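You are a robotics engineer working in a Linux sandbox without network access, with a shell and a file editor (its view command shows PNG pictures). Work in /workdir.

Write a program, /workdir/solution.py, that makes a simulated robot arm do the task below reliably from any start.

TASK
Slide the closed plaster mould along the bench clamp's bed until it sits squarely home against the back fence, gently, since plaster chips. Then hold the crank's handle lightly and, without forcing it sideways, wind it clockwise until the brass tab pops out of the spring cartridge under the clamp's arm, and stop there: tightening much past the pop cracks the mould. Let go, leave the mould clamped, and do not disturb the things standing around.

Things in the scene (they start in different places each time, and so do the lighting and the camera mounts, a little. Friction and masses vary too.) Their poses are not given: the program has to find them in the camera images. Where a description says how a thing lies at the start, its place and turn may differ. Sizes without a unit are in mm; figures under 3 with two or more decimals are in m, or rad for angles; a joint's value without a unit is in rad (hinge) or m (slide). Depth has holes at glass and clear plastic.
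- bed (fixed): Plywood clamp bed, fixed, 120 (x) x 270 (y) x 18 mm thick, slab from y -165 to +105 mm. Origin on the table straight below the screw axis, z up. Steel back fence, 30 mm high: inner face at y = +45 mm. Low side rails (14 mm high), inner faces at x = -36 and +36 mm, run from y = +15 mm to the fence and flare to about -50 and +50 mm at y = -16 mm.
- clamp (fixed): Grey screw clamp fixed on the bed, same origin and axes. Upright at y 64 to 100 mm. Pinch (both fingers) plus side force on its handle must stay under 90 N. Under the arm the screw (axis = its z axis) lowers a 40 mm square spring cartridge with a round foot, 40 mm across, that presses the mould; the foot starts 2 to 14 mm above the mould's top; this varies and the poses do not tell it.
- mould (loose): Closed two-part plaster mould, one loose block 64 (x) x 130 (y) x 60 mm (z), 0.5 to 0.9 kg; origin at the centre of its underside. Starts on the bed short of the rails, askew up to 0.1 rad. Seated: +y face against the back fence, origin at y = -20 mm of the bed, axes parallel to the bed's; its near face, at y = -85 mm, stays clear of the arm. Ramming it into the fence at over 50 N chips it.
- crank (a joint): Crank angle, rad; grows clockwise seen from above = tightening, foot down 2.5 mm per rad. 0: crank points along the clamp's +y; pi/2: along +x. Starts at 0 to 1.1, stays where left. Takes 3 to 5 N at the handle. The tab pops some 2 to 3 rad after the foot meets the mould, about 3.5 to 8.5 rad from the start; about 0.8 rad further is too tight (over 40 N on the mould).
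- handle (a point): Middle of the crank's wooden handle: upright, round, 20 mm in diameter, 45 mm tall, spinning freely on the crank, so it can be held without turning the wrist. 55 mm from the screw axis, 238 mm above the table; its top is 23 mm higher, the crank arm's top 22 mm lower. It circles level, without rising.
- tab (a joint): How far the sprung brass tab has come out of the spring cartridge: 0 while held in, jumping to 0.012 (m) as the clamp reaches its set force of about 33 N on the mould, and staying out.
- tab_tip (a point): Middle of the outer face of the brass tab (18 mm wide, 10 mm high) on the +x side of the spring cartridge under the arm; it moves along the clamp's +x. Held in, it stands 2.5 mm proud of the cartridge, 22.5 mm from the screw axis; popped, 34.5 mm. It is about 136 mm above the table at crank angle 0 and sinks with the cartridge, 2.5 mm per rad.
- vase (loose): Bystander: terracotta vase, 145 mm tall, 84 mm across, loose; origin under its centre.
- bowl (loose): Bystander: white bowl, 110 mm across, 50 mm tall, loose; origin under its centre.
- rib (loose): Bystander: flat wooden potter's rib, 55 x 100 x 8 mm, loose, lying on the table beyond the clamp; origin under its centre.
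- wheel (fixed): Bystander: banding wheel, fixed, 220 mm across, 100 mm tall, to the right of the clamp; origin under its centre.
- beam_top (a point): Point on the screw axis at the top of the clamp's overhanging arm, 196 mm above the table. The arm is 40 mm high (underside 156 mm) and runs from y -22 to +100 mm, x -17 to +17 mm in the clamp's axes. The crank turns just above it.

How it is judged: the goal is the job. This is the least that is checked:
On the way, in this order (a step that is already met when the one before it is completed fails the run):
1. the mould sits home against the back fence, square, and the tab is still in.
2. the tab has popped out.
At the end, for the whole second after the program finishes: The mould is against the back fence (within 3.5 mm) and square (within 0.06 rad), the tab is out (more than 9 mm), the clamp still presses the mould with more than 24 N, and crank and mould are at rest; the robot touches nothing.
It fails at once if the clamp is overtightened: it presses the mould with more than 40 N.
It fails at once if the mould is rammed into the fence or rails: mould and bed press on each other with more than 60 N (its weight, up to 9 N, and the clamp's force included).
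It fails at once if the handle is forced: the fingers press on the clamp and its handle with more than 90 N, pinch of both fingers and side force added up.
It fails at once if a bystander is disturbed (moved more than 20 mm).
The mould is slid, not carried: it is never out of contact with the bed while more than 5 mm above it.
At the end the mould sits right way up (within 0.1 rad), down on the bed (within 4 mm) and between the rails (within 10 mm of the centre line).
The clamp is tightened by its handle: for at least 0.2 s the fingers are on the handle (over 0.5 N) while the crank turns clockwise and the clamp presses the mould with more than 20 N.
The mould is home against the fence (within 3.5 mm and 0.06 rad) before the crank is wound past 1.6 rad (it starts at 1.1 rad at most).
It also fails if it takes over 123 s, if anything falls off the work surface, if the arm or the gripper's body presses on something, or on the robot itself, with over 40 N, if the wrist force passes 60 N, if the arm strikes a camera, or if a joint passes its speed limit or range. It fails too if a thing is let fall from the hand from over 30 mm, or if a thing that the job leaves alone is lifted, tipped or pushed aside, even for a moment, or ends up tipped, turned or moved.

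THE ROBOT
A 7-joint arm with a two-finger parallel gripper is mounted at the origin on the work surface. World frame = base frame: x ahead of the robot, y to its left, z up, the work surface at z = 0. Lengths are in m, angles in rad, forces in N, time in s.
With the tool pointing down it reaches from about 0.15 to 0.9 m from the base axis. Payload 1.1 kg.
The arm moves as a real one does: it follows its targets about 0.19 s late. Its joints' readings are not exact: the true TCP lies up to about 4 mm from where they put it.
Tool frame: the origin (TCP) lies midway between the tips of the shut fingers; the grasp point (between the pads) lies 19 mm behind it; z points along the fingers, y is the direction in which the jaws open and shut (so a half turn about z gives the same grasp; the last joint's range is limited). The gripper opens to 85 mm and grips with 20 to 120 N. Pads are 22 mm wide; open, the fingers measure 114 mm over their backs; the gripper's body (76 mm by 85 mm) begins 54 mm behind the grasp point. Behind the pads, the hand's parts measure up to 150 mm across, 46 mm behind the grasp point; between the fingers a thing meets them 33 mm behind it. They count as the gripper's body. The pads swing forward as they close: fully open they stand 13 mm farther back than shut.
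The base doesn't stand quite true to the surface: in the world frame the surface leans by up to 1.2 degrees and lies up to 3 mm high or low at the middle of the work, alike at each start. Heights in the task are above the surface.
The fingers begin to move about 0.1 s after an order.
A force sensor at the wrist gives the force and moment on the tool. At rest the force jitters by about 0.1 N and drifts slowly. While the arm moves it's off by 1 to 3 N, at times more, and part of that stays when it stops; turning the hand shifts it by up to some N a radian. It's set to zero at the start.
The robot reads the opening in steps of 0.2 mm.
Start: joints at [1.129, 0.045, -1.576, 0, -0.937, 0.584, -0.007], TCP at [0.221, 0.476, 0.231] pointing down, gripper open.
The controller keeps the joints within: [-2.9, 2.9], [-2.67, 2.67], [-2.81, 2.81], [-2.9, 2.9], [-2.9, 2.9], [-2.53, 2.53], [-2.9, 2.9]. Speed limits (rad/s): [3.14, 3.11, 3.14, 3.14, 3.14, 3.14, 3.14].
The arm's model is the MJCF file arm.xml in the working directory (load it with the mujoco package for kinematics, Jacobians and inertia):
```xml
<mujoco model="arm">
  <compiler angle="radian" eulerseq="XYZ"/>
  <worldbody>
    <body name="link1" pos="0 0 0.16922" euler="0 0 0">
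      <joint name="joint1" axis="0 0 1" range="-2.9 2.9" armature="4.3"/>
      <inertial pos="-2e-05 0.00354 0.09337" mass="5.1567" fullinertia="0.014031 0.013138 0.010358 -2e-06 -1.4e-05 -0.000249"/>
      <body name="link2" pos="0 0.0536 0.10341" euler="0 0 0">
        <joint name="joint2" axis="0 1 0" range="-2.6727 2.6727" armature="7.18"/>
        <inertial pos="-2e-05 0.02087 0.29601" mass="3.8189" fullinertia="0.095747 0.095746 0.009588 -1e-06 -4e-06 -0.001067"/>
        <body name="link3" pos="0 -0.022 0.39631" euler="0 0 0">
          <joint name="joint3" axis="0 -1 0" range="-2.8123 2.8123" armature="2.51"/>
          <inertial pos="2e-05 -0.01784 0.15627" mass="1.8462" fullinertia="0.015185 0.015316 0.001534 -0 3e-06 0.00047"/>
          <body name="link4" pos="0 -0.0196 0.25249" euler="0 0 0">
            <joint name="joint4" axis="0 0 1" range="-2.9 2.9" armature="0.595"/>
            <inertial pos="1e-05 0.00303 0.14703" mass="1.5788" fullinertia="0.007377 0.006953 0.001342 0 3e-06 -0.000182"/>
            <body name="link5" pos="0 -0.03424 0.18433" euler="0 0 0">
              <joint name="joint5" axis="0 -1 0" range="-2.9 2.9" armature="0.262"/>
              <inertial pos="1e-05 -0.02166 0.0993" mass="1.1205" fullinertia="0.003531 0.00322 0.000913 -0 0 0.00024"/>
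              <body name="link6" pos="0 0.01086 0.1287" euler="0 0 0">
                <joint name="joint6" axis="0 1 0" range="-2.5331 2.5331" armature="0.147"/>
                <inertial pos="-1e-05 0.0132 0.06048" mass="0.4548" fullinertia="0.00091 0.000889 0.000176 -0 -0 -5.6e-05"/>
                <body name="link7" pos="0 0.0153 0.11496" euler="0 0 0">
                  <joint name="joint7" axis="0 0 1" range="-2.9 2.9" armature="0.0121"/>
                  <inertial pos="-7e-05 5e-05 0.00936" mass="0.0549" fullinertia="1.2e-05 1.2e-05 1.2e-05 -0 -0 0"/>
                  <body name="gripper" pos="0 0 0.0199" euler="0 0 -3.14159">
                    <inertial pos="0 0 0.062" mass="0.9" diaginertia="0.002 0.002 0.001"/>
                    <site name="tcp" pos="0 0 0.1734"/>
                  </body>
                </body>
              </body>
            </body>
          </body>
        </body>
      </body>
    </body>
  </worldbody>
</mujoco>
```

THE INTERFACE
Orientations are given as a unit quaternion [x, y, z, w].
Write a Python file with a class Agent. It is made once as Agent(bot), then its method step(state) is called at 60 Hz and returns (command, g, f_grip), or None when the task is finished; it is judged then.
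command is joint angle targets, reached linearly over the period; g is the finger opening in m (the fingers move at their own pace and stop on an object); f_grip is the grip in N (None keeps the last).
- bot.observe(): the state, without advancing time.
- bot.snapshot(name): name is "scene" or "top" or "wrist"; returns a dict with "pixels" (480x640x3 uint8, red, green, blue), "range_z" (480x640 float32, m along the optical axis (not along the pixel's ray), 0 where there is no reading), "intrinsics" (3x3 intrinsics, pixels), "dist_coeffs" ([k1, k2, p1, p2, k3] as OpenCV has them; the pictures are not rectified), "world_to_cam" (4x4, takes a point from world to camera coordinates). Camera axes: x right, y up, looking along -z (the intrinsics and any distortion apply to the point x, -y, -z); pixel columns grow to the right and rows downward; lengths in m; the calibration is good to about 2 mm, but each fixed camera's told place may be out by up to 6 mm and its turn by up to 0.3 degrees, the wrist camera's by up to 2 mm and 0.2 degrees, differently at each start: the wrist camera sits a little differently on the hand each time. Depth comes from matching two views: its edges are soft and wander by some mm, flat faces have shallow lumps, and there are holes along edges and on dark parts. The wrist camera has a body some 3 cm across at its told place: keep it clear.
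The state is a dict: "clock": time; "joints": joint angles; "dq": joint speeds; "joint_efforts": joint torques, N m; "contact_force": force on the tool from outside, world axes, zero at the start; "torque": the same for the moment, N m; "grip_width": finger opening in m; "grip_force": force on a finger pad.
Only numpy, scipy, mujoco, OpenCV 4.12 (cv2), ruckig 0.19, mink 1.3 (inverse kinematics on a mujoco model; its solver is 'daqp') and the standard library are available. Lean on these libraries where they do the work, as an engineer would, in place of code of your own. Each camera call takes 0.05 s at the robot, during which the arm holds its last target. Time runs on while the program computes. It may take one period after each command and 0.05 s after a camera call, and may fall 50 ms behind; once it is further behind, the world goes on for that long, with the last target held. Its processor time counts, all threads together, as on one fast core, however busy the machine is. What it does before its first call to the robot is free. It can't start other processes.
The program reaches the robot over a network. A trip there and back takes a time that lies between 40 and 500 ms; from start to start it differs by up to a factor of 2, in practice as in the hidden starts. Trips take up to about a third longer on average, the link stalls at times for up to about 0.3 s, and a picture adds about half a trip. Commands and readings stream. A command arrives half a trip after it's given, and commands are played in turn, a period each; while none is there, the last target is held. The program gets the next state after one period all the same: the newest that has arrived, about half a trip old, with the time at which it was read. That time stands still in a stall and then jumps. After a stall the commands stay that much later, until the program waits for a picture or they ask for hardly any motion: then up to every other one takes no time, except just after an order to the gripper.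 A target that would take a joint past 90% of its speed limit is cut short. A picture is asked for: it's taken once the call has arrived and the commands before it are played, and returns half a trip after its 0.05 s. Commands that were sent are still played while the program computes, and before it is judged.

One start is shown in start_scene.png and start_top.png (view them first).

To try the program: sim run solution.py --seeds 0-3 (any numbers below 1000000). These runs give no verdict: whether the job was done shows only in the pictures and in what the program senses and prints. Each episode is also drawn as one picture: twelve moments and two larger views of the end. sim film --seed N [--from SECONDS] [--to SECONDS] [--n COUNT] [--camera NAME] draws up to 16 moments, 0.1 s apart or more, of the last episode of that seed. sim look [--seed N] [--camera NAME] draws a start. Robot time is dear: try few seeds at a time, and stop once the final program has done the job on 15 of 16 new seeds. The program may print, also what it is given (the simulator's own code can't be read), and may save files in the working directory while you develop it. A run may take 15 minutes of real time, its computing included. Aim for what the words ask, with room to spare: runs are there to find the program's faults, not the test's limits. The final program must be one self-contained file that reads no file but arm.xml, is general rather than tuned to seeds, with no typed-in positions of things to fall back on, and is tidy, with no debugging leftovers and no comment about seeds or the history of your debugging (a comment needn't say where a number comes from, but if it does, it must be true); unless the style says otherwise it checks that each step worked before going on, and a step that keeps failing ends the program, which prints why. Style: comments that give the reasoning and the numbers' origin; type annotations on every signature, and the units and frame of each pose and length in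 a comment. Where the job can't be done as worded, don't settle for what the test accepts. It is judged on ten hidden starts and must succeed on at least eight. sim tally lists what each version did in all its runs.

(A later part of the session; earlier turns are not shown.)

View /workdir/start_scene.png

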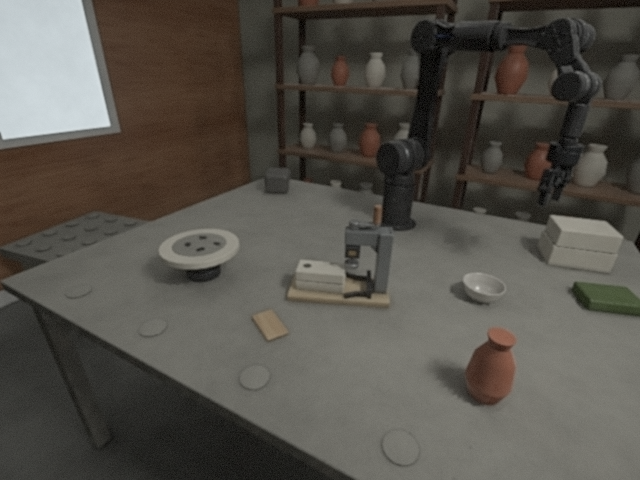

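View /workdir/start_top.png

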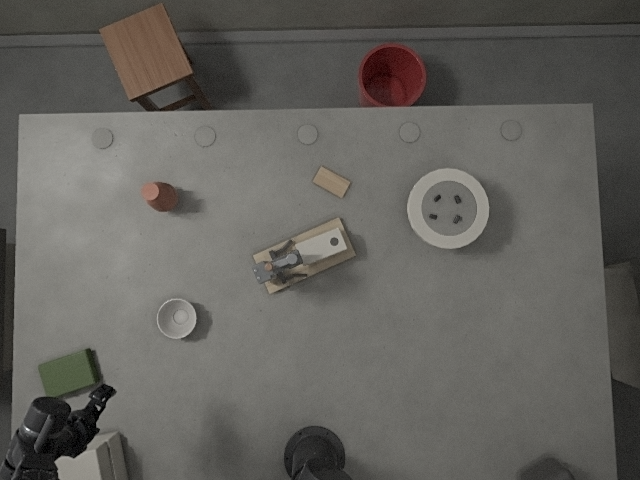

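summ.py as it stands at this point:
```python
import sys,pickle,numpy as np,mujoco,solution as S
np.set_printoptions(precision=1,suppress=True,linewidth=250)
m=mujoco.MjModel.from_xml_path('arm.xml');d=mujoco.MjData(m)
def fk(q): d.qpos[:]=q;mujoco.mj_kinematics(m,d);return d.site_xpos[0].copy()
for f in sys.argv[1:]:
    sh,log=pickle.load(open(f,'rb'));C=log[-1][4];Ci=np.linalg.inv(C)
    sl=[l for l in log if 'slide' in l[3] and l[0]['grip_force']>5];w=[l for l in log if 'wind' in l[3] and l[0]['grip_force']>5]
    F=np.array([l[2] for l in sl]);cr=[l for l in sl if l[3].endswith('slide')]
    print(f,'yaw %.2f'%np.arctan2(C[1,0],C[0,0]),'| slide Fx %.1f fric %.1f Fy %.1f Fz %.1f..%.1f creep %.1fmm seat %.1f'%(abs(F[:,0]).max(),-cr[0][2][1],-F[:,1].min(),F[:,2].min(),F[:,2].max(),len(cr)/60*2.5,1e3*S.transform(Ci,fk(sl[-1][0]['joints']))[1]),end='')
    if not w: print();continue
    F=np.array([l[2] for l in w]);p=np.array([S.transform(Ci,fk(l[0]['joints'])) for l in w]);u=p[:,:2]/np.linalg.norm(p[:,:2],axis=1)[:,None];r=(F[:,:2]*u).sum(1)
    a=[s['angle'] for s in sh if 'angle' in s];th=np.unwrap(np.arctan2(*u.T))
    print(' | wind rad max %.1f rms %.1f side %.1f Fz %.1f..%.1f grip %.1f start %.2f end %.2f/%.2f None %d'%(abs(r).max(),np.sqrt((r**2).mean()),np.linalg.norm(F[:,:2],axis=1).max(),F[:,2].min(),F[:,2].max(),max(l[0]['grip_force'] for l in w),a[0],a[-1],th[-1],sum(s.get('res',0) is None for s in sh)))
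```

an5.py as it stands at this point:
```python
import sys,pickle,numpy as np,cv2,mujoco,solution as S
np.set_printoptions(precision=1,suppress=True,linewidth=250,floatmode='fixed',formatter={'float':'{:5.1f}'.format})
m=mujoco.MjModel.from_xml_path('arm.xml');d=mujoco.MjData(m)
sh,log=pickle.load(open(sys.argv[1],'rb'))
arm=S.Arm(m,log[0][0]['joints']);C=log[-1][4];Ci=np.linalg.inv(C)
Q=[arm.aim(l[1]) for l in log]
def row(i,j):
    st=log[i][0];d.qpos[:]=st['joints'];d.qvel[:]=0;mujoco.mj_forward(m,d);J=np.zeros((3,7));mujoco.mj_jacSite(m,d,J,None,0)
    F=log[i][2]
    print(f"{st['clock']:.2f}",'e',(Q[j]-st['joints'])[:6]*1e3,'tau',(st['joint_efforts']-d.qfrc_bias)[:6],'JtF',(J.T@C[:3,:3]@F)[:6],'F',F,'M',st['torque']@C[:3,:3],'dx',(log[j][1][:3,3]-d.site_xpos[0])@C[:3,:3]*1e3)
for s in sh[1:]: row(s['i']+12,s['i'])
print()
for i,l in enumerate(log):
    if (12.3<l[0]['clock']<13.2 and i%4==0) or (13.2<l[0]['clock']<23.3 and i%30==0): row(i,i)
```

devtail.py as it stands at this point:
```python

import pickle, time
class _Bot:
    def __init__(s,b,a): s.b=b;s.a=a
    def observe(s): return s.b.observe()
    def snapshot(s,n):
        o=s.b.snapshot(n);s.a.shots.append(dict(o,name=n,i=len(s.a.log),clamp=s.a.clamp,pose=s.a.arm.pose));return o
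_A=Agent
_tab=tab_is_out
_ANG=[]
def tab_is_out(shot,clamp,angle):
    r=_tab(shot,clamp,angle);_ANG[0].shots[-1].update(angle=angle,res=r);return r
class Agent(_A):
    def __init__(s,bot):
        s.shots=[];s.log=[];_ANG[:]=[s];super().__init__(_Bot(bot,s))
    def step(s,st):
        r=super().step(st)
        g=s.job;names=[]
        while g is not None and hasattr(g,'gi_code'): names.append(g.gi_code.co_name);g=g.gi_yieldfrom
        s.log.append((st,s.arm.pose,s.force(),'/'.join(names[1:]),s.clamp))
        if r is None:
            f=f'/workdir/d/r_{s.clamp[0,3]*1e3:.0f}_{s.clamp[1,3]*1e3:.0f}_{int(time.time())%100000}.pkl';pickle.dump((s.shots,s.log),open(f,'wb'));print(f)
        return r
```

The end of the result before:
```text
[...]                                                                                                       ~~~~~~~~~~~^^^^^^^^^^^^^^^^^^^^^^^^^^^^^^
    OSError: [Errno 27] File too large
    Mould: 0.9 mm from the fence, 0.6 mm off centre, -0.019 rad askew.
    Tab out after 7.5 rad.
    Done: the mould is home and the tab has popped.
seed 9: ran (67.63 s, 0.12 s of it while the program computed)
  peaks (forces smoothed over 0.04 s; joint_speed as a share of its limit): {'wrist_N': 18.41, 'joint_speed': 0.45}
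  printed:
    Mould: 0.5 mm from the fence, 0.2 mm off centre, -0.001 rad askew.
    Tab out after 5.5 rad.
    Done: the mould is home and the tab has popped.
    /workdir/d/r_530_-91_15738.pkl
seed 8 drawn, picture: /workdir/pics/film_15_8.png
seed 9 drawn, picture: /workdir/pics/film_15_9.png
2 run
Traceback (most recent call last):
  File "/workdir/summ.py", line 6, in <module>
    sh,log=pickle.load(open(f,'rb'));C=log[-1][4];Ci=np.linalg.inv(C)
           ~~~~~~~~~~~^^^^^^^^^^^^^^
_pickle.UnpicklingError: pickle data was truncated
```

```bash
cd /workdir; sed -i 's|"""Turn the crank by step (rad) while the circle.s centre moves by shift (m, clamp frame)."""|"""Turn the crank by step (rad) as the circle'"'"'s centre moves by shift (m, clamp frame)."""|' solution.py; awk 'length>100' solution.py; python summ.py d/r_530_-91*; rm -rf old d/r_*; python -c "
import cv2,numpy as np
cv2.imwrite('m.png',np.vstack([cv2.imread(f'pics/{f}.png')[675:] for f in ('film_13_7','film_15_8','film_15_9')]))"; sim run solution.py --seeds 100-107
```

View /workdir/m.png

```text
d/r_530_-91_15738.pkl yaw 0.21 | slide Fx 2.8 fric 6.4 Fy 16.1 Fz -4.4..9.5 creep 11.1mm seat -62.0 | wind rad max 7.5 rms 3.9 side 8.1 Fz 3.8..15.1 grip 23.6 start 0.01 end 5.51/5.25 None 0
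seed 100: ran (59.28 s)
  peaks (forces smoothed over 0.04 s; joint_speed as a share of its limit): {'wrist_N': 19.33, 'joint_speed': 0.46}
  printed:
    Mould: 0.1 mm from the fence, -0.7 mm off centre, -0.005 rad askew.
    Tab out after 5.7 rad.
    Done: the mould is home and the tab has popped.
seed 101: ran (77.14 s)
  peaks (forces smoothed over 0.04 s; joint_speed as a share of its limit): {'wrist_N': 17.13, 'joint_speed': 0.46}
  printed:
    Mould: 0.3 mm from the fence, -0.3 mm off centre, -0.011 rad askew.
    Tab out after 7.9 rad.
    Done: the mould is home and the tab has popped.
seed 102: ran (62.59 s, 0.1 s of it while the program computed)
  peaks (forces smoothed over 0.04 s; joint_speed as a share of its limit): {'wrist_N': 22.66, 'joint_speed': 0.46}
  printed:
    Mould: -0.2 mm from the fence, -1.3 mm off centre, -0.006 rad askew.
    Tab out after 5.7 rad.
    Done: the mould is home and the tab has popped.
seed 103: ran (53.63 s, 0.12 s of it while the program computed)
  peaks (forces smoothed over 0.04 s; joint_speed as a share of its limit): {'wrist_N': 16.66, 'joint_speed': 0.45}
  printed:
    Mould: 0.7 mm from the fence, 0.1 mm off centre, -0.013 rad askew.
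    Tab out after 4.5 rad.
    Done: the mould is home and the tab has popped.
seed 104: ran (58.15 s, 0.05 s of it while the program computed)
  peaks (forces smoothed over 0.04 s; joint_speed as a share of its limit): {'wrist_N': 31.12, 'joint_speed': 0.46}
  printed:
    Mould: 1.2 mm from the fence, -0.0 mm off centre, -0.010 rad askew.
    Tab out after 4.7 rad.
    Done: the mould is home and the tab has popped.
seed 105: ran (75.38 s, 0.05 s of it while the program computed)
  peaks (forces smoothed over 0.04 s; joint_speed as a share of its limit): {'wrist_N': 20.74, 'joint_speed': 0.46}
  printed:
    Mould: -0.1 mm from the fence, -0.3 mm off centre, -0.001 rad askew.
    Tab out after 7.3 rad.
    Done: the mould is home and the tab has popped.
seed 106: ran (74.85 s, 0.05 s of it while the program computed)
  peaks (forces smoothed over 0.04 s; joint_speed as a share of its limit): {'wrist_N': 22.84, 'joint_speed': 0.45}
  printed:
    Mould: 0.4 mm from the fence, 0.4 mm off centre, 0.008 rad askew.
    Tab out after 6.9 rad.
    Done: the mould is home and the tab has popped.
seed 107: ran (78.32 s)
  peaks (forces smoothed over 0.04 s; joint_speed as a share of its limit): {'wrist_N': 17.22, 'joint_speed': 0.46}
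  printed:
    Mould: -0.2 mm from the fence, 0.1 mm off centre, -0.009 rad askew.
    Tab out after 8.1 rad.
    Done: the mould is home and the tab has popped.
seed 100 drawn, picture: /workdir/pics/film_23_100.png
seed 101 drawn, picture: /workdir/pics/film_23_101.png
seed 102 drawn, picture: /workdir/pics/film_23_102.png
seed 103 drawn, picture: /workdir/pics/film_23_103.png
seed 104 drawn, picture: /workdir/pics/film_23_104.png
seed 105 drawn, picture: /workdir/pics/film_23_105.png
seed 106 drawn, picture: /workdir/pics/film_23_106.png
seed 107 drawn, picture: /workdir/pics/film_23_107.png
8 run
```

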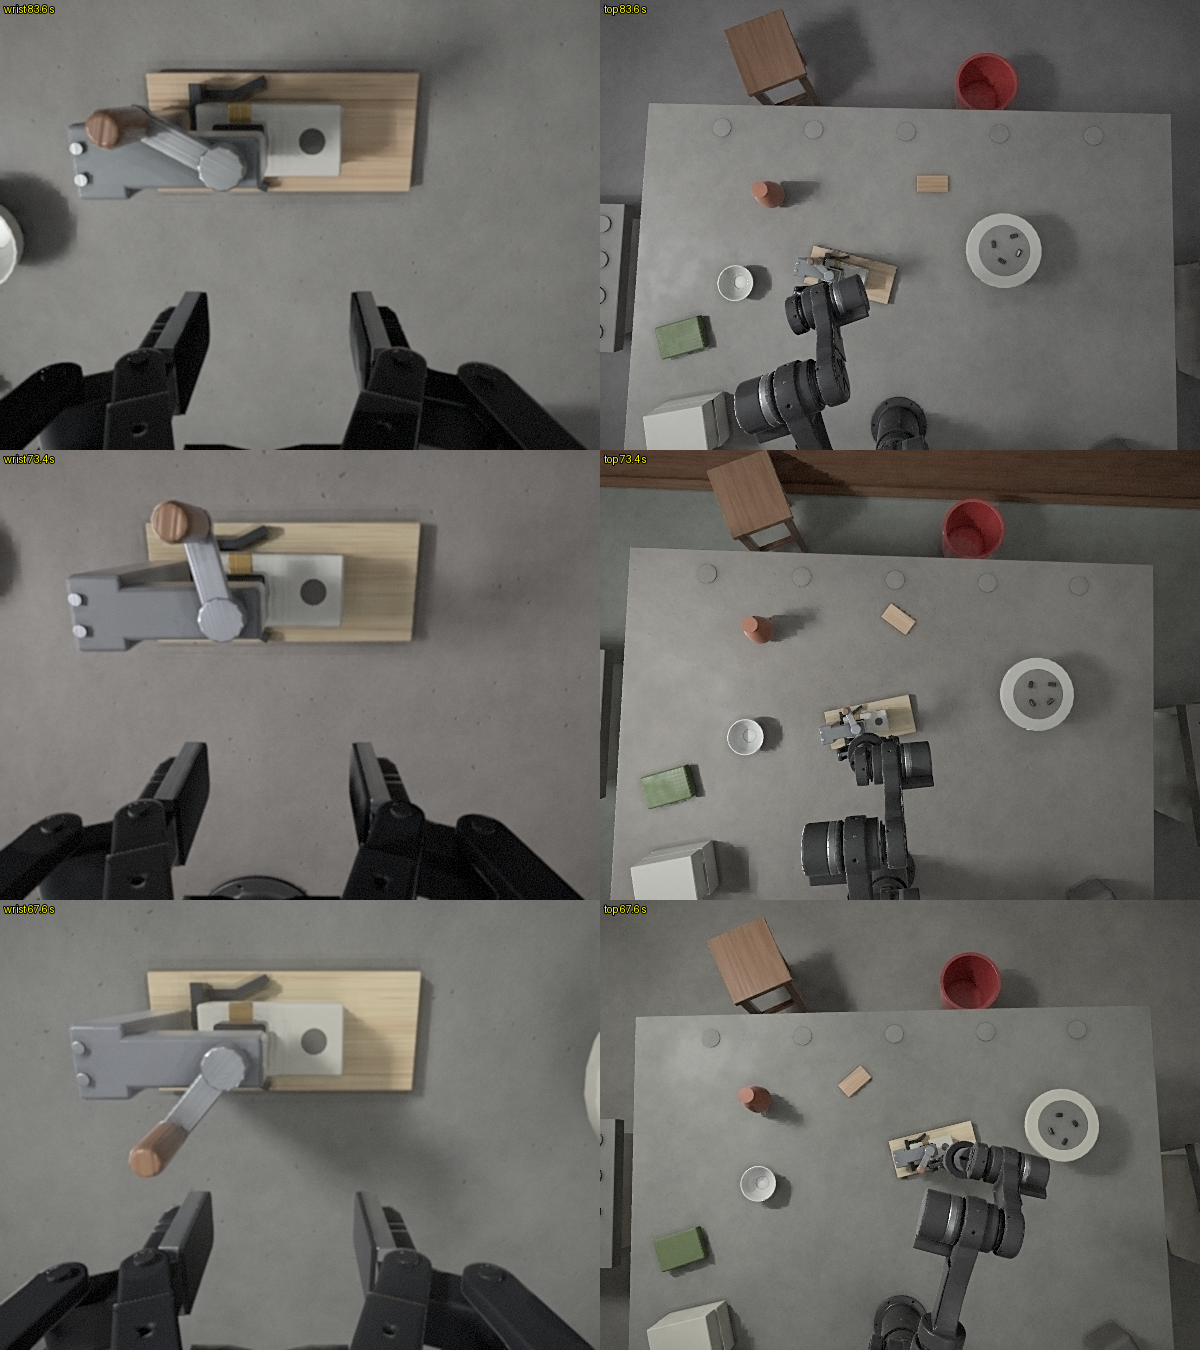

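```bash
cd /workdir; sed -i "s/s.a.shots.append(dict(o,name=n/s.a.shots.append(dict(o,range_z=o['range_z'].astype('f2'),name=n/" devtail.py; cat solution.py devtail.py > dev.py; sim run dev.py --seeds 9,104 | grep -v drawn; python summ.py d/r_*
cat > an6.py <<'E'
import sys,pickle,numpy as np,mujoco,solution as S
np.set_printoptions(precision=1,suppress=True,linewidth=250,formatter={'float':'{:5.1f}'.format})
m=mujoco.MjModel.from_xml_path('arm.xml');d=mujoco.MjData(m)
def fk(q): d.qpos[:]=q;mujoco.mj_kinematics(m,d);return d.site_xpos[0].copy()
for f in sys.argv[1:]:
    sh,log=pickle.load(open(f,'rb'));C=log[-1][4];Ci=np.linalg.inv(C);print(f)
    for s in sh:
        if 'angle' in s:
            l=log[s['i']+5];p=S.transform(Ci,fk(l[0]['joints']));a=s['angle'];c=S.transform(Ci,s['pose'][:3,3])-.055*S.crank_direction(a)
            lag=(a-np.arctan2(*p[:2])+np.pi)%(2*np.pi)-np.pi;u=S.crank_direction(a-lag)
            print(f'{a:.2f} lag {lag:.2f} r {np.hypot(*p[:2])*1e3:.1f} centre',c*1e3,f'Fr {l[2]@u:.1f} Ft {l[2]@[u[1],-u[0],0]:.1f} Fz {l[2][2]:.1f}',s['res'])
    s=sh[-1];s['range_z']=s['range_z'].astype('f4');print('final seen',S.Survey.of(s,C,s['pose']).crank_angle()%(2*np.pi))
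E
python an6.py d/r_*
```

```text
seed 9: ran (67.24 s, 0.11 s of it while the program computed)
  peaks (forces smoothed over 0.04 s; joint_speed as a share of its limit): {'wrist_N': 17.89, 'joint_speed': 0.45}
  printed:
    Mould: 0.4 mm from the fence, -0.1 mm off centre, -0.007 rad askew.
    Tab out after 5.5 rad.
    Done: the mould is home and the tab has popped.
    /workdir/d/r_530_-91_16110.pkl
seed 104: ran (57.83 s, 0.07 s of it while the program computed)
  peaks (forces smoothed over 0.04 s; joint_speed as a share of its limit): {'wrist_N': 31.41, 'joint_speed': 0.46}
  printed:
    Mould: 0.4 mm from the fence, -0.6 mm off centre, -0.009 rad askew.
    Tab out after 4.7 rad.
    Done: the mould is home and the tab has popped.
    /workdir/d/r_541_53_16089.pkl
2 run
d/r_530_-91_16110.pkl yaw 0.21 | slide Fx 2.7 fric 5.8 Fy 15.6 Fz -4.3..9.0 creep 10.8mm seat -62.0 | wind rad max 7.4 rms 3.8 side 7.9 Fz 3.5..14.8 grip 23.6 start 0.02 end 5.52/5.23 None 0
d/r_541_53_16089.pkl yaw -0.31 | slide Fx 2.2 fric 11.1 Fy 22.7 Fz 4.9..24.4 creep 11.1mm seat -60.6 | wind rad max 7.1 rms 3.4 side 8.2 Fz 5.2..13.6 grip 23.5 start 0.86 end 5.56/5.38 None 0
d/r_530_-91_16110.pkl
0.02 lag -0.00 r 54.7 centre [  0.0  -0.0 226.0] Fr -7.1 Ft -2.4 Fz 3.6 False
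0.52 lag 0.01 r 55.4 centre [ -0.0  -0.7 226.4] Fr -6.0 Ft -3.2 Fz 13.7 False
1.02 lag 0.03 r 55.8 centre [ -0.4  -1.3 227.4] Fr -1.8 Ft -2.9 Fz 10.4 False
1.52 lag 0.05 r 56.2 centre [ -0.5  -1.4 227.0] Fr -0.0 Ft -3.2 Fz 10.8 False
2.02 lag 0.07 r 56.2 centre [ -0.5  -1.4 227.1] Fr 2.1 Ft -3.1 Fz 9.0 False
2.52 lag 0.09 r 56.1 centre [ -0.3  -1.5 226.9] Fr -0.3 Ft -2.8 Fz 12.0 False
2.72 lag 0.09 r 55.8 centre [ -0.3  -1.5 227.2] Fr 1.3 Ft -3.8 Fz 9.8 False
2.92 lag 0.10 r 55.6 centre [ -0.2  -1.6 226.9] Fr 1.9 Ft -4.0 Fz 9.7 False
3.12 lag 0.10 r 55.3 centre [ -0.2  -1.8 227.0] Fr 2.3 Ft -3.8 Fz 9.2 False
3.32 lag 0.10 r 55.1 centre [ -0.2  -2.0 226.9] Fr 2.5 Ft -4.0 Fz 9.1 False
3.52 lag 0.09 r 54.8 centre [ -0.2  -2.2 226.9] Fr 3.0 Ft -4.1 Fz 8.7 False
3.72 lag 0.09 r 54.6 centre [ -0.3  -2.5 226.9] Fr 2.5 Ft -4.1 Fz 8.5 False
3.92 lag 0.10 r 54.6 centre [ -0.5  -2.7 226.8] Fr -5.0 Ft -4.3 Fz 7.4 False
4.12 lag 0.09 r 54.2 centre [ -0.0  -2.2 226.7] Fr -0.4 Ft -4.1 Fz 8.0 False
4.32 lag 0.09 r 54.0 centre [ -0.0  -2.2 226.8] Fr 2.8 Ft -4.5 Fz 8.3 False
4.52 lag 0.09 r 53.8 centre [ -0.3  -2.3 226.8] Fr 4.8 Ft -4.8 Fz 9.4 False
4.72 lag 0.09 r 53.7 centre [ -0.7  -2.4 226.9] Fr 5.2 Ft -4.7 Fz 9.7 False
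4.92 lag 0.10 r 53.7 centre [ -1.2  -2.4 227.0] Fr 4.9 Ft -4.9 Fz 10.1 False
5.12 lag 0.10 r 53.7 centre [ -1.6  -2.3 227.0] Fr 4.6 Ft -5.0 Fz 10.6 False
5.32 lag 0.09 r 53.9 centre [ -2.0  -2.1 227.1] Fr -2.1 Ft -4.9 Fz 7.8 False
5.52 lag 0.09 r 53.8 centre [ -1.7  -2.4 226.7] Fr 1.1 Ft -4.9 Fz 10.8 True
final seen 5.415060399547164
d/r_541_53_16089.pkl
0.86 lag 0.00 r 55.7 centre [ -0.0   0.0 226.0] Fr -0.4 Ft 1.2 Fz 5.3 False
1.36 lag 0.08 r 55.9 centre [ -0.0  -0.0 226.5] Fr 0.2 Ft -2.7 Fz 9.1 False
1.86 lag 0.09 r 55.7 centre [ -0.1  -0.0 226.9] Fr 4.3 Ft -3.1 Fz 8.9 False
2.36 lag 0.08 r 55.4 centre [  0.3  -0.2 226.9] Fr 6.1 Ft -3.0 Fz 8.0 False
2.86 lag 0.07 r 55.0 centre [  0.7  -0.6 226.8] Fr 6.9 Ft -4.0 Fz 7.8 False
3.36 lag 0.08 r 54.9 centre [  0.9  -1.2 226.8] Fr -2.6 Ft -4.1 Fz 6.7 False
3.56 lag 0.08 r 54.6 centre [  1.0  -0.9 226.7] Fr 0.5 Ft -4.4 Fz 7.7 False
3.76 lag 0.08 r 54.5 centre [  1.0  -1.0 226.8] Fr 2.0 Ft -4.3 Fz 7.9 False
3.96 lag 0.09 r 54.4 centre [  0.9  -1.1 226.8] Fr 2.6 Ft -4.6 Fz 8.6 False
4.16 lag 0.08 r 54.3 centre [  0.7  -1.3 226.9] Fr 3.1 Ft -4.6 Fz 9.0 False
4.36 lag 0.07 r 54.2 centre [  0.5  -1.4 226.9] Fr 3.4 Ft -4.6 Fz 9.7 False
4.56 lag 0.07 r 54.3 centre [  0.2  -1.5 227.0] Fr -2.5 Ft -4.9 Fz 8.1 False
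4.76 lag 0.07 r 54.2 centre [  0.5  -1.5 226.8] Fr -0.8 Ft -4.9 Fz 9.1 False
4.96 lag 0.06 r 54.1 centre [  0.6  -1.5 226.9] Fr 1.8 Ft -4.9 Fz 10.7 False
5.16 lag 0.06 r 54.1 centre [  0.4  -1.4 227.1] Fr 1.8 Ft -4.9 Fz 10.6 False
5.36 lag 0.06 r 54.1 centre [  0.3  -1.4 227.1] Fr 1.8 Ft -5.0 Fz 10.9 False
5.56 lag 0.05 r 54.2 centre [  0.1  -1.3 227.1] Fr 2.4 Ft -5.2 Fz 11.5 True
final seen 5.481177268877338
```

```bash
cd /workdir; sed -i '/^print()/,$d' an5.py; sed -i 's/^for s in sh\[1:\].*//' an5.py; cat >> an5.py <<'E'
for i,l in enumerate(log):
    if 'slide' in l[3] and l[0]['clock']>11.5 and i%15==0: row(i,i)
E
python an5.py d/r_541*
```

```text
11.64 e [ -1.4  36.7 -11.5   5.6  -0.1 -45.9] tau [ -4.8  11.5  -5.5   1.6  -0.1  -1.1] JtF [  0.1  -0.0  -0.1   0.0  -0.1   0.1] F [ -0.2   0.1   0.1] M [ -0.2  -0.0   0.0] dx [  0.1  -0.0 -23.3]
11.88 e [ -1.1  27.3  -7.8   4.2  -0.1 -33.1] tau [ -4.8  11.4  -5.5   1.6  -0.1  -1.1] JtF [  0.3   0.2  -0.4   0.1  -0.2   0.1] F [ -0.4   0.5  -0.2] M [ -0.2  -0.0   0.0] dx [ -0.0   0.0 -16.9]
12.14 e [ -0.3   6.7  -1.7   1.1  -0.1  -8.4] tau [ -4.7   8.6  -5.0   1.6  -0.2  -1.0] JtF [  0.0   0.3  -0.5  -0.1  -0.2   0.1] F [ -0.5  -0.1  -0.4] M [ -0.2  -0.0   0.0] dx [  0.1  -0.0  -4.1]
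12.39 e [  6.3   0.4  -0.4   0.6  -0.1  -2.6] tau [ -4.8  10.4  -5.3   1.5  -0.2  -1.0] JtF [ -0.0   0.0   0.0  -0.0   0.1  -0.1] F [  0.2  -0.0  -0.1] M [ -0.2  -0.0   0.0] dx [ -0.0   3.3  -0.3]
12.65 e [ 16.0   0.2  -0.5   1.3  -0.1  -4.5] tau [  0.8  10.8  -5.7   1.6  -0.3  -1.0] JtF [ -0.0   0.0  -0.0  -0.0   0.0  -0.0] F [  0.0  -0.1  -0.1] M [ -0.2  -0.0   0.0] dx [ -0.3   8.3  -0.2]
12.89 e [ 20.4   0.1  -0.1   1.4  -0.1  -5.2] tau [  5.4  10.8  -5.3   1.6  -0.3  -1.0] JtF [  0.1   0.1  -0.1   0.0  -0.0   0.0] F [ -0.1   0.1  -0.2] M [ -0.2  -0.0   0.0] dx [ -0.2  10.4   0.0]
13.14 e [ 12.5   0.1   0.1   0.9  -0.1  -3.5] tau [  5.0  10.8  -5.4   1.5  -0.4  -1.1] JtF [ -0.1   0.0   0.1  -0.0   0.1  -0.1] F [  0.2  -0.1  -0.1] M [ -0.2  -0.0   0.0] dx [ -0.1   6.4   0.0]
13.40 e [  2.7   0.0   0.1   0.2  -0.1  -0.8] tau [  4.1  10.8  -5.3   1.5  -0.4  -1.0] JtF [ -0.1   0.1  -0.0  -0.1   0.0  -0.0] F [  0.1  -0.1  -0.2] M [ -0.2  -0.0   0.0] dx [ -0.0   1.4   0.0]
13.65 e [  0.2  -0.0   0.1   0.0  -0.1  -0.1] tau [  4.9  10.8  -5.2   1.6  -0.5  -1.0] JtF [ -0.0   0.1  -0.1  -0.0  -0.0  -0.0] F [ -0.0  -0.0  -0.3] M [ -0.2  -0.0   0.1] dx [ -0.0   0.1   0.0]
13.89 e [  0.2   0.0  -0.2  -0.0  -0.3   0.6] tau [  5.0  10.8  -5.1   1.4  -0.9  -0.2] JtF [ -0.2  -0.4   0.7  -0.0   0.4  -0.3] F [  0.8  -0.3   0.4] M [ -0.2  -1.0  -0.3] dx [ -0.4   0.2  -0.1]
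14.15 e [  0.2   0.2  -0.3  -0.2  -0.4   1.9] tau [  5.0  10.8  -5.1   1.5  -0.8  -0.2] JtF [ -3.0 -11.2   8.8  -0.0  -0.1   0.5] F [ -1.6  -6.3  23.0] M [ -0.1   0.4   0.1] dx [ -1.0   0.2  -0.2]
14.39 e [  2.9  -0.6  -1.4   0.2  -0.4   0.6] tau [  4.9  10.8  -5.1   1.5  -0.8  -0.2] JtF [ -3.0 -11.2   8.8  -0.0  -0.1   0.5] F [ -1.7  -6.3  23.0] M [ -0.1   0.4   0.1] dx [ -1.3   1.6  -0.2]
14.63 e [ 16.8  -4.8  -6.6   1.8  -0.4  -6.5] tau [  5.2  10.7  -5.1   1.5  -0.8  -0.2] JtF [ -3.0 -11.2   8.8  -0.0  -0.1   0.5] F [ -1.6  -6.4  22.9] M [ -0.1   0.4   0.1] dx [ -2.7   8.9  -0.2]
14.90 e [ 17.7  -5.4  -7.5   2.4  -0.5  -7.1] tau [ 12.4   1.0 -11.2   2.0  -0.8  -1.1] JtF [ -6.2 -12.0   9.6  -2.2   0.5   0.2] F [ -1.7 -12.8  24.4] M [ -1.1   0.1   0.2] dx [ -3.0   9.6  -0.2]
15.12 e [ 21.7  -3.3  -5.2   3.3  -0.5  -5.4] tau [  9.6  -0.6 -13.2   2.6  -0.8  -0.8] JtF [ -5.7  -9.4   8.2  -2.2   1.2  -0.4] F [  0.4 -11.3  18.4] M [ -1.0   0.0   0.0] dx [ -3.2  12.0  -0.2]
15.39 e [ 29.1  -1.7  -3.6   4.2  -0.5  -6.9] tau [ 11.8  -0.0 -13.1   3.0  -0.8  -0.8] JtF [ -5.9  -9.8   8.3  -2.3   1.1  -0.3] F [ -0.0 -11.8  19.2] M [ -1.1   0.1   0.0] dx [ -3.0  15.9  -0.2]
15.63 e [ 30.8  -0.5  -2.3   5.0  -0.5  -7.2] tau [ 11.6   2.6 -11.8   3.5  -0.8  -0.8] JtF [ -6.3 -11.1   9.7  -2.3   1.4  -0.5] F [  0.7 -12.4  21.6] M [ -1.1   0.1  -0.0] dx [ -2.7  17.0  -0.2]
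15.89 e [ 30.6   1.0  -0.7   5.7  -0.5  -6.9] tau [ 12.1   6.3  -9.8   4.0  -0.8  -0.8] JtF [ -7.0 -12.0  10.3  -2.6   1.4  -0.5] F [  0.6 -13.9  23.5] M [ -1.1   0.1  -0.0] dx [ -2.4  17.2  -0.2]
16.14 e [ 30.2   2.6   1.4   4.8  -0.5  -6.7] tau [ 10.3  10.6  -7.4   3.4  -0.7  -0.8] JtF [ -5.3  -8.5   7.1  -2.1   0.9  -0.3] F [  0.1 -10.6  16.8] M [ -1.0  -0.0  -0.1] dx [ -1.8  16.7  -0.3]
16.38 e [ 29.7   4.4   3.5   4.3  -0.5  -6.6] tau [  9.3  15.5  -4.6   3.2  -0.8  -0.7] JtF [ -4.5  -5.8   4.9  -2.1   0.8  -0.3] F [  0.3  -8.9  11.4] M [ -0.9  -0.1  -0.0] dx [ -1.1  16.3  -0.3]
16.63 e [ 15.6   4.3   3.5   3.9  -0.5  -2.6] tau [ 10.9  19.8  -1.8   3.4  -0.8  -0.7] JtF [ -5.6  -8.6   7.3  -2.3   1.0  -0.4] F [  0.6 -11.0  16.8] M [ -1.0  -0.1  -0.0] dx [ -0.4   9.3  -0.3]
16.90 e [  3.9   3.0   1.9   3.9  -0.5   0.2] tau [  9.6  19.3  -2.0   3.7  -0.8  -0.8] JtF [ -5.4  -8.8   7.3  -2.1   0.9  -0.3] F [  0.4 -10.7  17.2] M [ -1.0  -0.1   0.0] dx [ -0.2   3.5  -0.3]
17.15 e [  3.2   2.9   1.8   4.0  -0.5   0.3] tau [ 10.5  19.5  -1.9   3.7  -0.8  -0.9] JtF [ -5.5  -8.7   7.1  -2.2   0.8  -0.2] F [  0.1 -11.0  17.2] M [ -1.0  -0.1   0.1] dx [ -0.2   3.1  -0.3]
17.40 e [  4.1   3.0   1.9   4.0  -0.5   0.1] tau [ 10.6  19.5  -1.9   3.7  -0.7  -0.9] JtF [ -5.5  -8.8   7.2  -2.3   0.8  -0.2] F [  0.1 -11.1  17.4] M [ -1.0  -0.1   0.0] dx [ -0.2   3.6  -0.3]
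17.63 e [  4.4   3.1   2.0   4.0  -0.5   0.0] tau [ 10.5  19.5  -1.9   3.7  -0.7  -0.9] JtF [ -5.5  -8.7   7.1  -2.2   0.7  -0.2] F [  0.0 -11.0  17.3] M [ -1.0  -0.1   0.0] dx [ -0.2   3.7  -0.3]
17.90 e [  4.4   3.1   2.0   4.1  -0.5   0.0] tau [ 10.5  19.5  -1.9   3.7  -0.7  -0.9] JtF [ -5.5  -8.7   7.0  -2.2   0.7  -0.1] F [ -0.1 -11.1  17.3] M [ -1.0  -0.1   0.0] dx [ -0.2   3.7  -0.3]
18.15 e [  4.3   3.1   2.0   4.1  -0.5   0.0] tau [ 10.6  19.5  -1.9   3.8  -0.7  -0.8] JtF [ -5.6  -8.8   7.1  -2.3   0.7  -0.2] F [ -0.1 -11.3  17.5] M [ -1.0  -0.1   0.0] dx [ -0.2   3.7  -0.3]
18.40 e [  4.4   3.1   2.0   4.1  -0.5   0.0] tau [ 10.5  19.5  -1.9   3.8  -0.8  -0.9] JtF [ -5.5  -8.8   7.1  -2.3   0.7  -0.1] F [ -0.1 -11.1  17.5] M [ -1.0  -0.1   0.0] dx [ -0.2   3.7  -0.3]
18.65 e [  4.3   3.1   2.0   4.2  -0.5   0.0] tau [ 10.6  19.5  -1.9   3.8  -0.8  -0.9] JtF [ -5.6  -8.8   7.1  -2.3   0.8  -0.2] F [  0.1 -11.1  17.4] M [ -1.0  -0.1   0.0] dx [ -0.2   3.8  -0.3]
18.89 e [  4.4   3.1   2.0   4.2  -0.5  -0.0] tau [ 10.6  19.6  -1.9   3.8  -0.7  -0.9] JtF [ -5.5  -8.8   7.0  -2.2   0.6  -0.1] F [ -0.2 -11.1  17.6] M [ -1.0  -0.1   0.1] dx [ -0.3   3.8  -0.3]
19.11 e [  4.5   3.1   2.0   4.2  -0.5  -0.0] tau [ 10.6  19.5  -1.9   3.8  -0.8  -0.8] JtF [ -5.5  -8.6   6.9  -2.3   0.6  -0.1] F [ -0.2 -11.1  17.2] M [ -1.0  -0.1   0.0] dx [ -0.3   3.9  -0.3]
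19.40 e [  4.4   3.1   2.1   3.8  -0.5   0.1] tau [ 10.6  19.8  -1.7   3.6  -0.8  -0.8] JtF [ -5.6  -8.9   7.2  -2.3   0.7  -0.2] F [  0.0 -11.2  17.6] M [ -1.0  -0.1   0.0] dx [ -0.2   3.7  -0.3]
19.65 e [  4.3   3.3   2.2   3.8  -0.5   0.3] tau [ 10.3  20.3  -1.4   3.6  -0.7  -0.8] JtF [ -5.2  -8.0   6.6  -2.2   0.8  -0.3] F [  0.4 -10.4  15.7] M [ -1.0  -0.1  -0.0] dx [ -0.2   3.6  -0.3]
19.89 e [  4.4   3.1   2.0   3.9  -0.5   0.0] tau [ 10.5  19.5  -1.9   3.6  -0.7  -0.9] JtF [ -5.6  -8.7   7.0  -2.3   0.7  -0.1] F [ -0.1 -11.2  17.4] M [ -1.0  -0.1   0.0] dx [ -0.2   3.7  -0.3]
20.15 e [  4.3   3.1   2.0   3.9  -0.5   0.0] tau [ 10.5  19.5  -1.9   3.7  -0.8  -0.9] JtF [ -5.5  -8.7   6.9  -2.3   0.7  -0.2] F [ -0.0 -11.1  17.2] M [ -1.0  -0.1   0.1] dx [ -0.2   3.7  -0.3]
20.40 e [  4.4   3.1   2.0   3.9  -0.5  -0.0] tau [ 10.6  19.5  -1.9   3.7  -0.7  -0.8] JtF [ -5.5  -8.7   7.0  -2.2   0.7  -0.2] F [  0.1 -11.0  17.2] M [ -1.0  -0.1   0.0] dx [ -0.2   3.7  -0.3]
20.64 e [  4.4   3.1   2.0   4.0  -0.5  -0.0] tau [ 10.5  19.5  -1.9   3.7  -0.8  -0.8] JtF [ -5.6  -8.8   7.0  -2.3   0.7  -0.2] F [  0.0 -11.2  17.4] M [ -1.0  -0.1   0.0] dx [ -0.2   3.7  -0.3]
20.89 e [  4.4   3.1   2.0   4.0  -0.5  -0.1] tau [ 10.6  19.5  -1.9   3.7  -0.8  -0.9] JtF [ -5.5  -8.7   7.0  -2.2   0.7  -0.2] F [  0.0 -11.0  17.3] M [ -1.0  -0.1   0.0] dx [ -0.2   3.7  -0.3]
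21.15 e [  4.8   3.2   2.0   4.2  -0.5  -0.2] tau [ 12.0  19.8  -1.8   3.7  -0.8  -0.9] JtF [ -6.8  -9.1   7.1  -3.2   0.7  -0.1] F [ -0.4 -13.8  18.3] M [ -1.5  -0.0   0.1] dx [ -0.2   4.0  -0.3]
21.38 e [  5.6   3.3   2.1   4.3  -0.5  -0.5] tau [ 13.7  20.1  -1.7   3.7  -0.8  -1.1] JtF [ -8.1  -9.2   6.9  -4.1   0.5   0.0] F [ -1.0 -16.5  18.8] M [ -2.0   0.1   0.2] dx [ -0.2   4.4  -0.3]
21.65 e [  5.6   3.3   2.1   4.5  -0.5  -0.5] tau [ 15.4  20.4  -1.5   3.8  -0.7  -1.1] JtF [ -9.9  -9.5   6.7  -5.5   0.4   0.2] F [ -1.7 -20.5  19.8] M [ -2.6   0.1   0.4] dx [ -0.3   4.5  -0.3]
```

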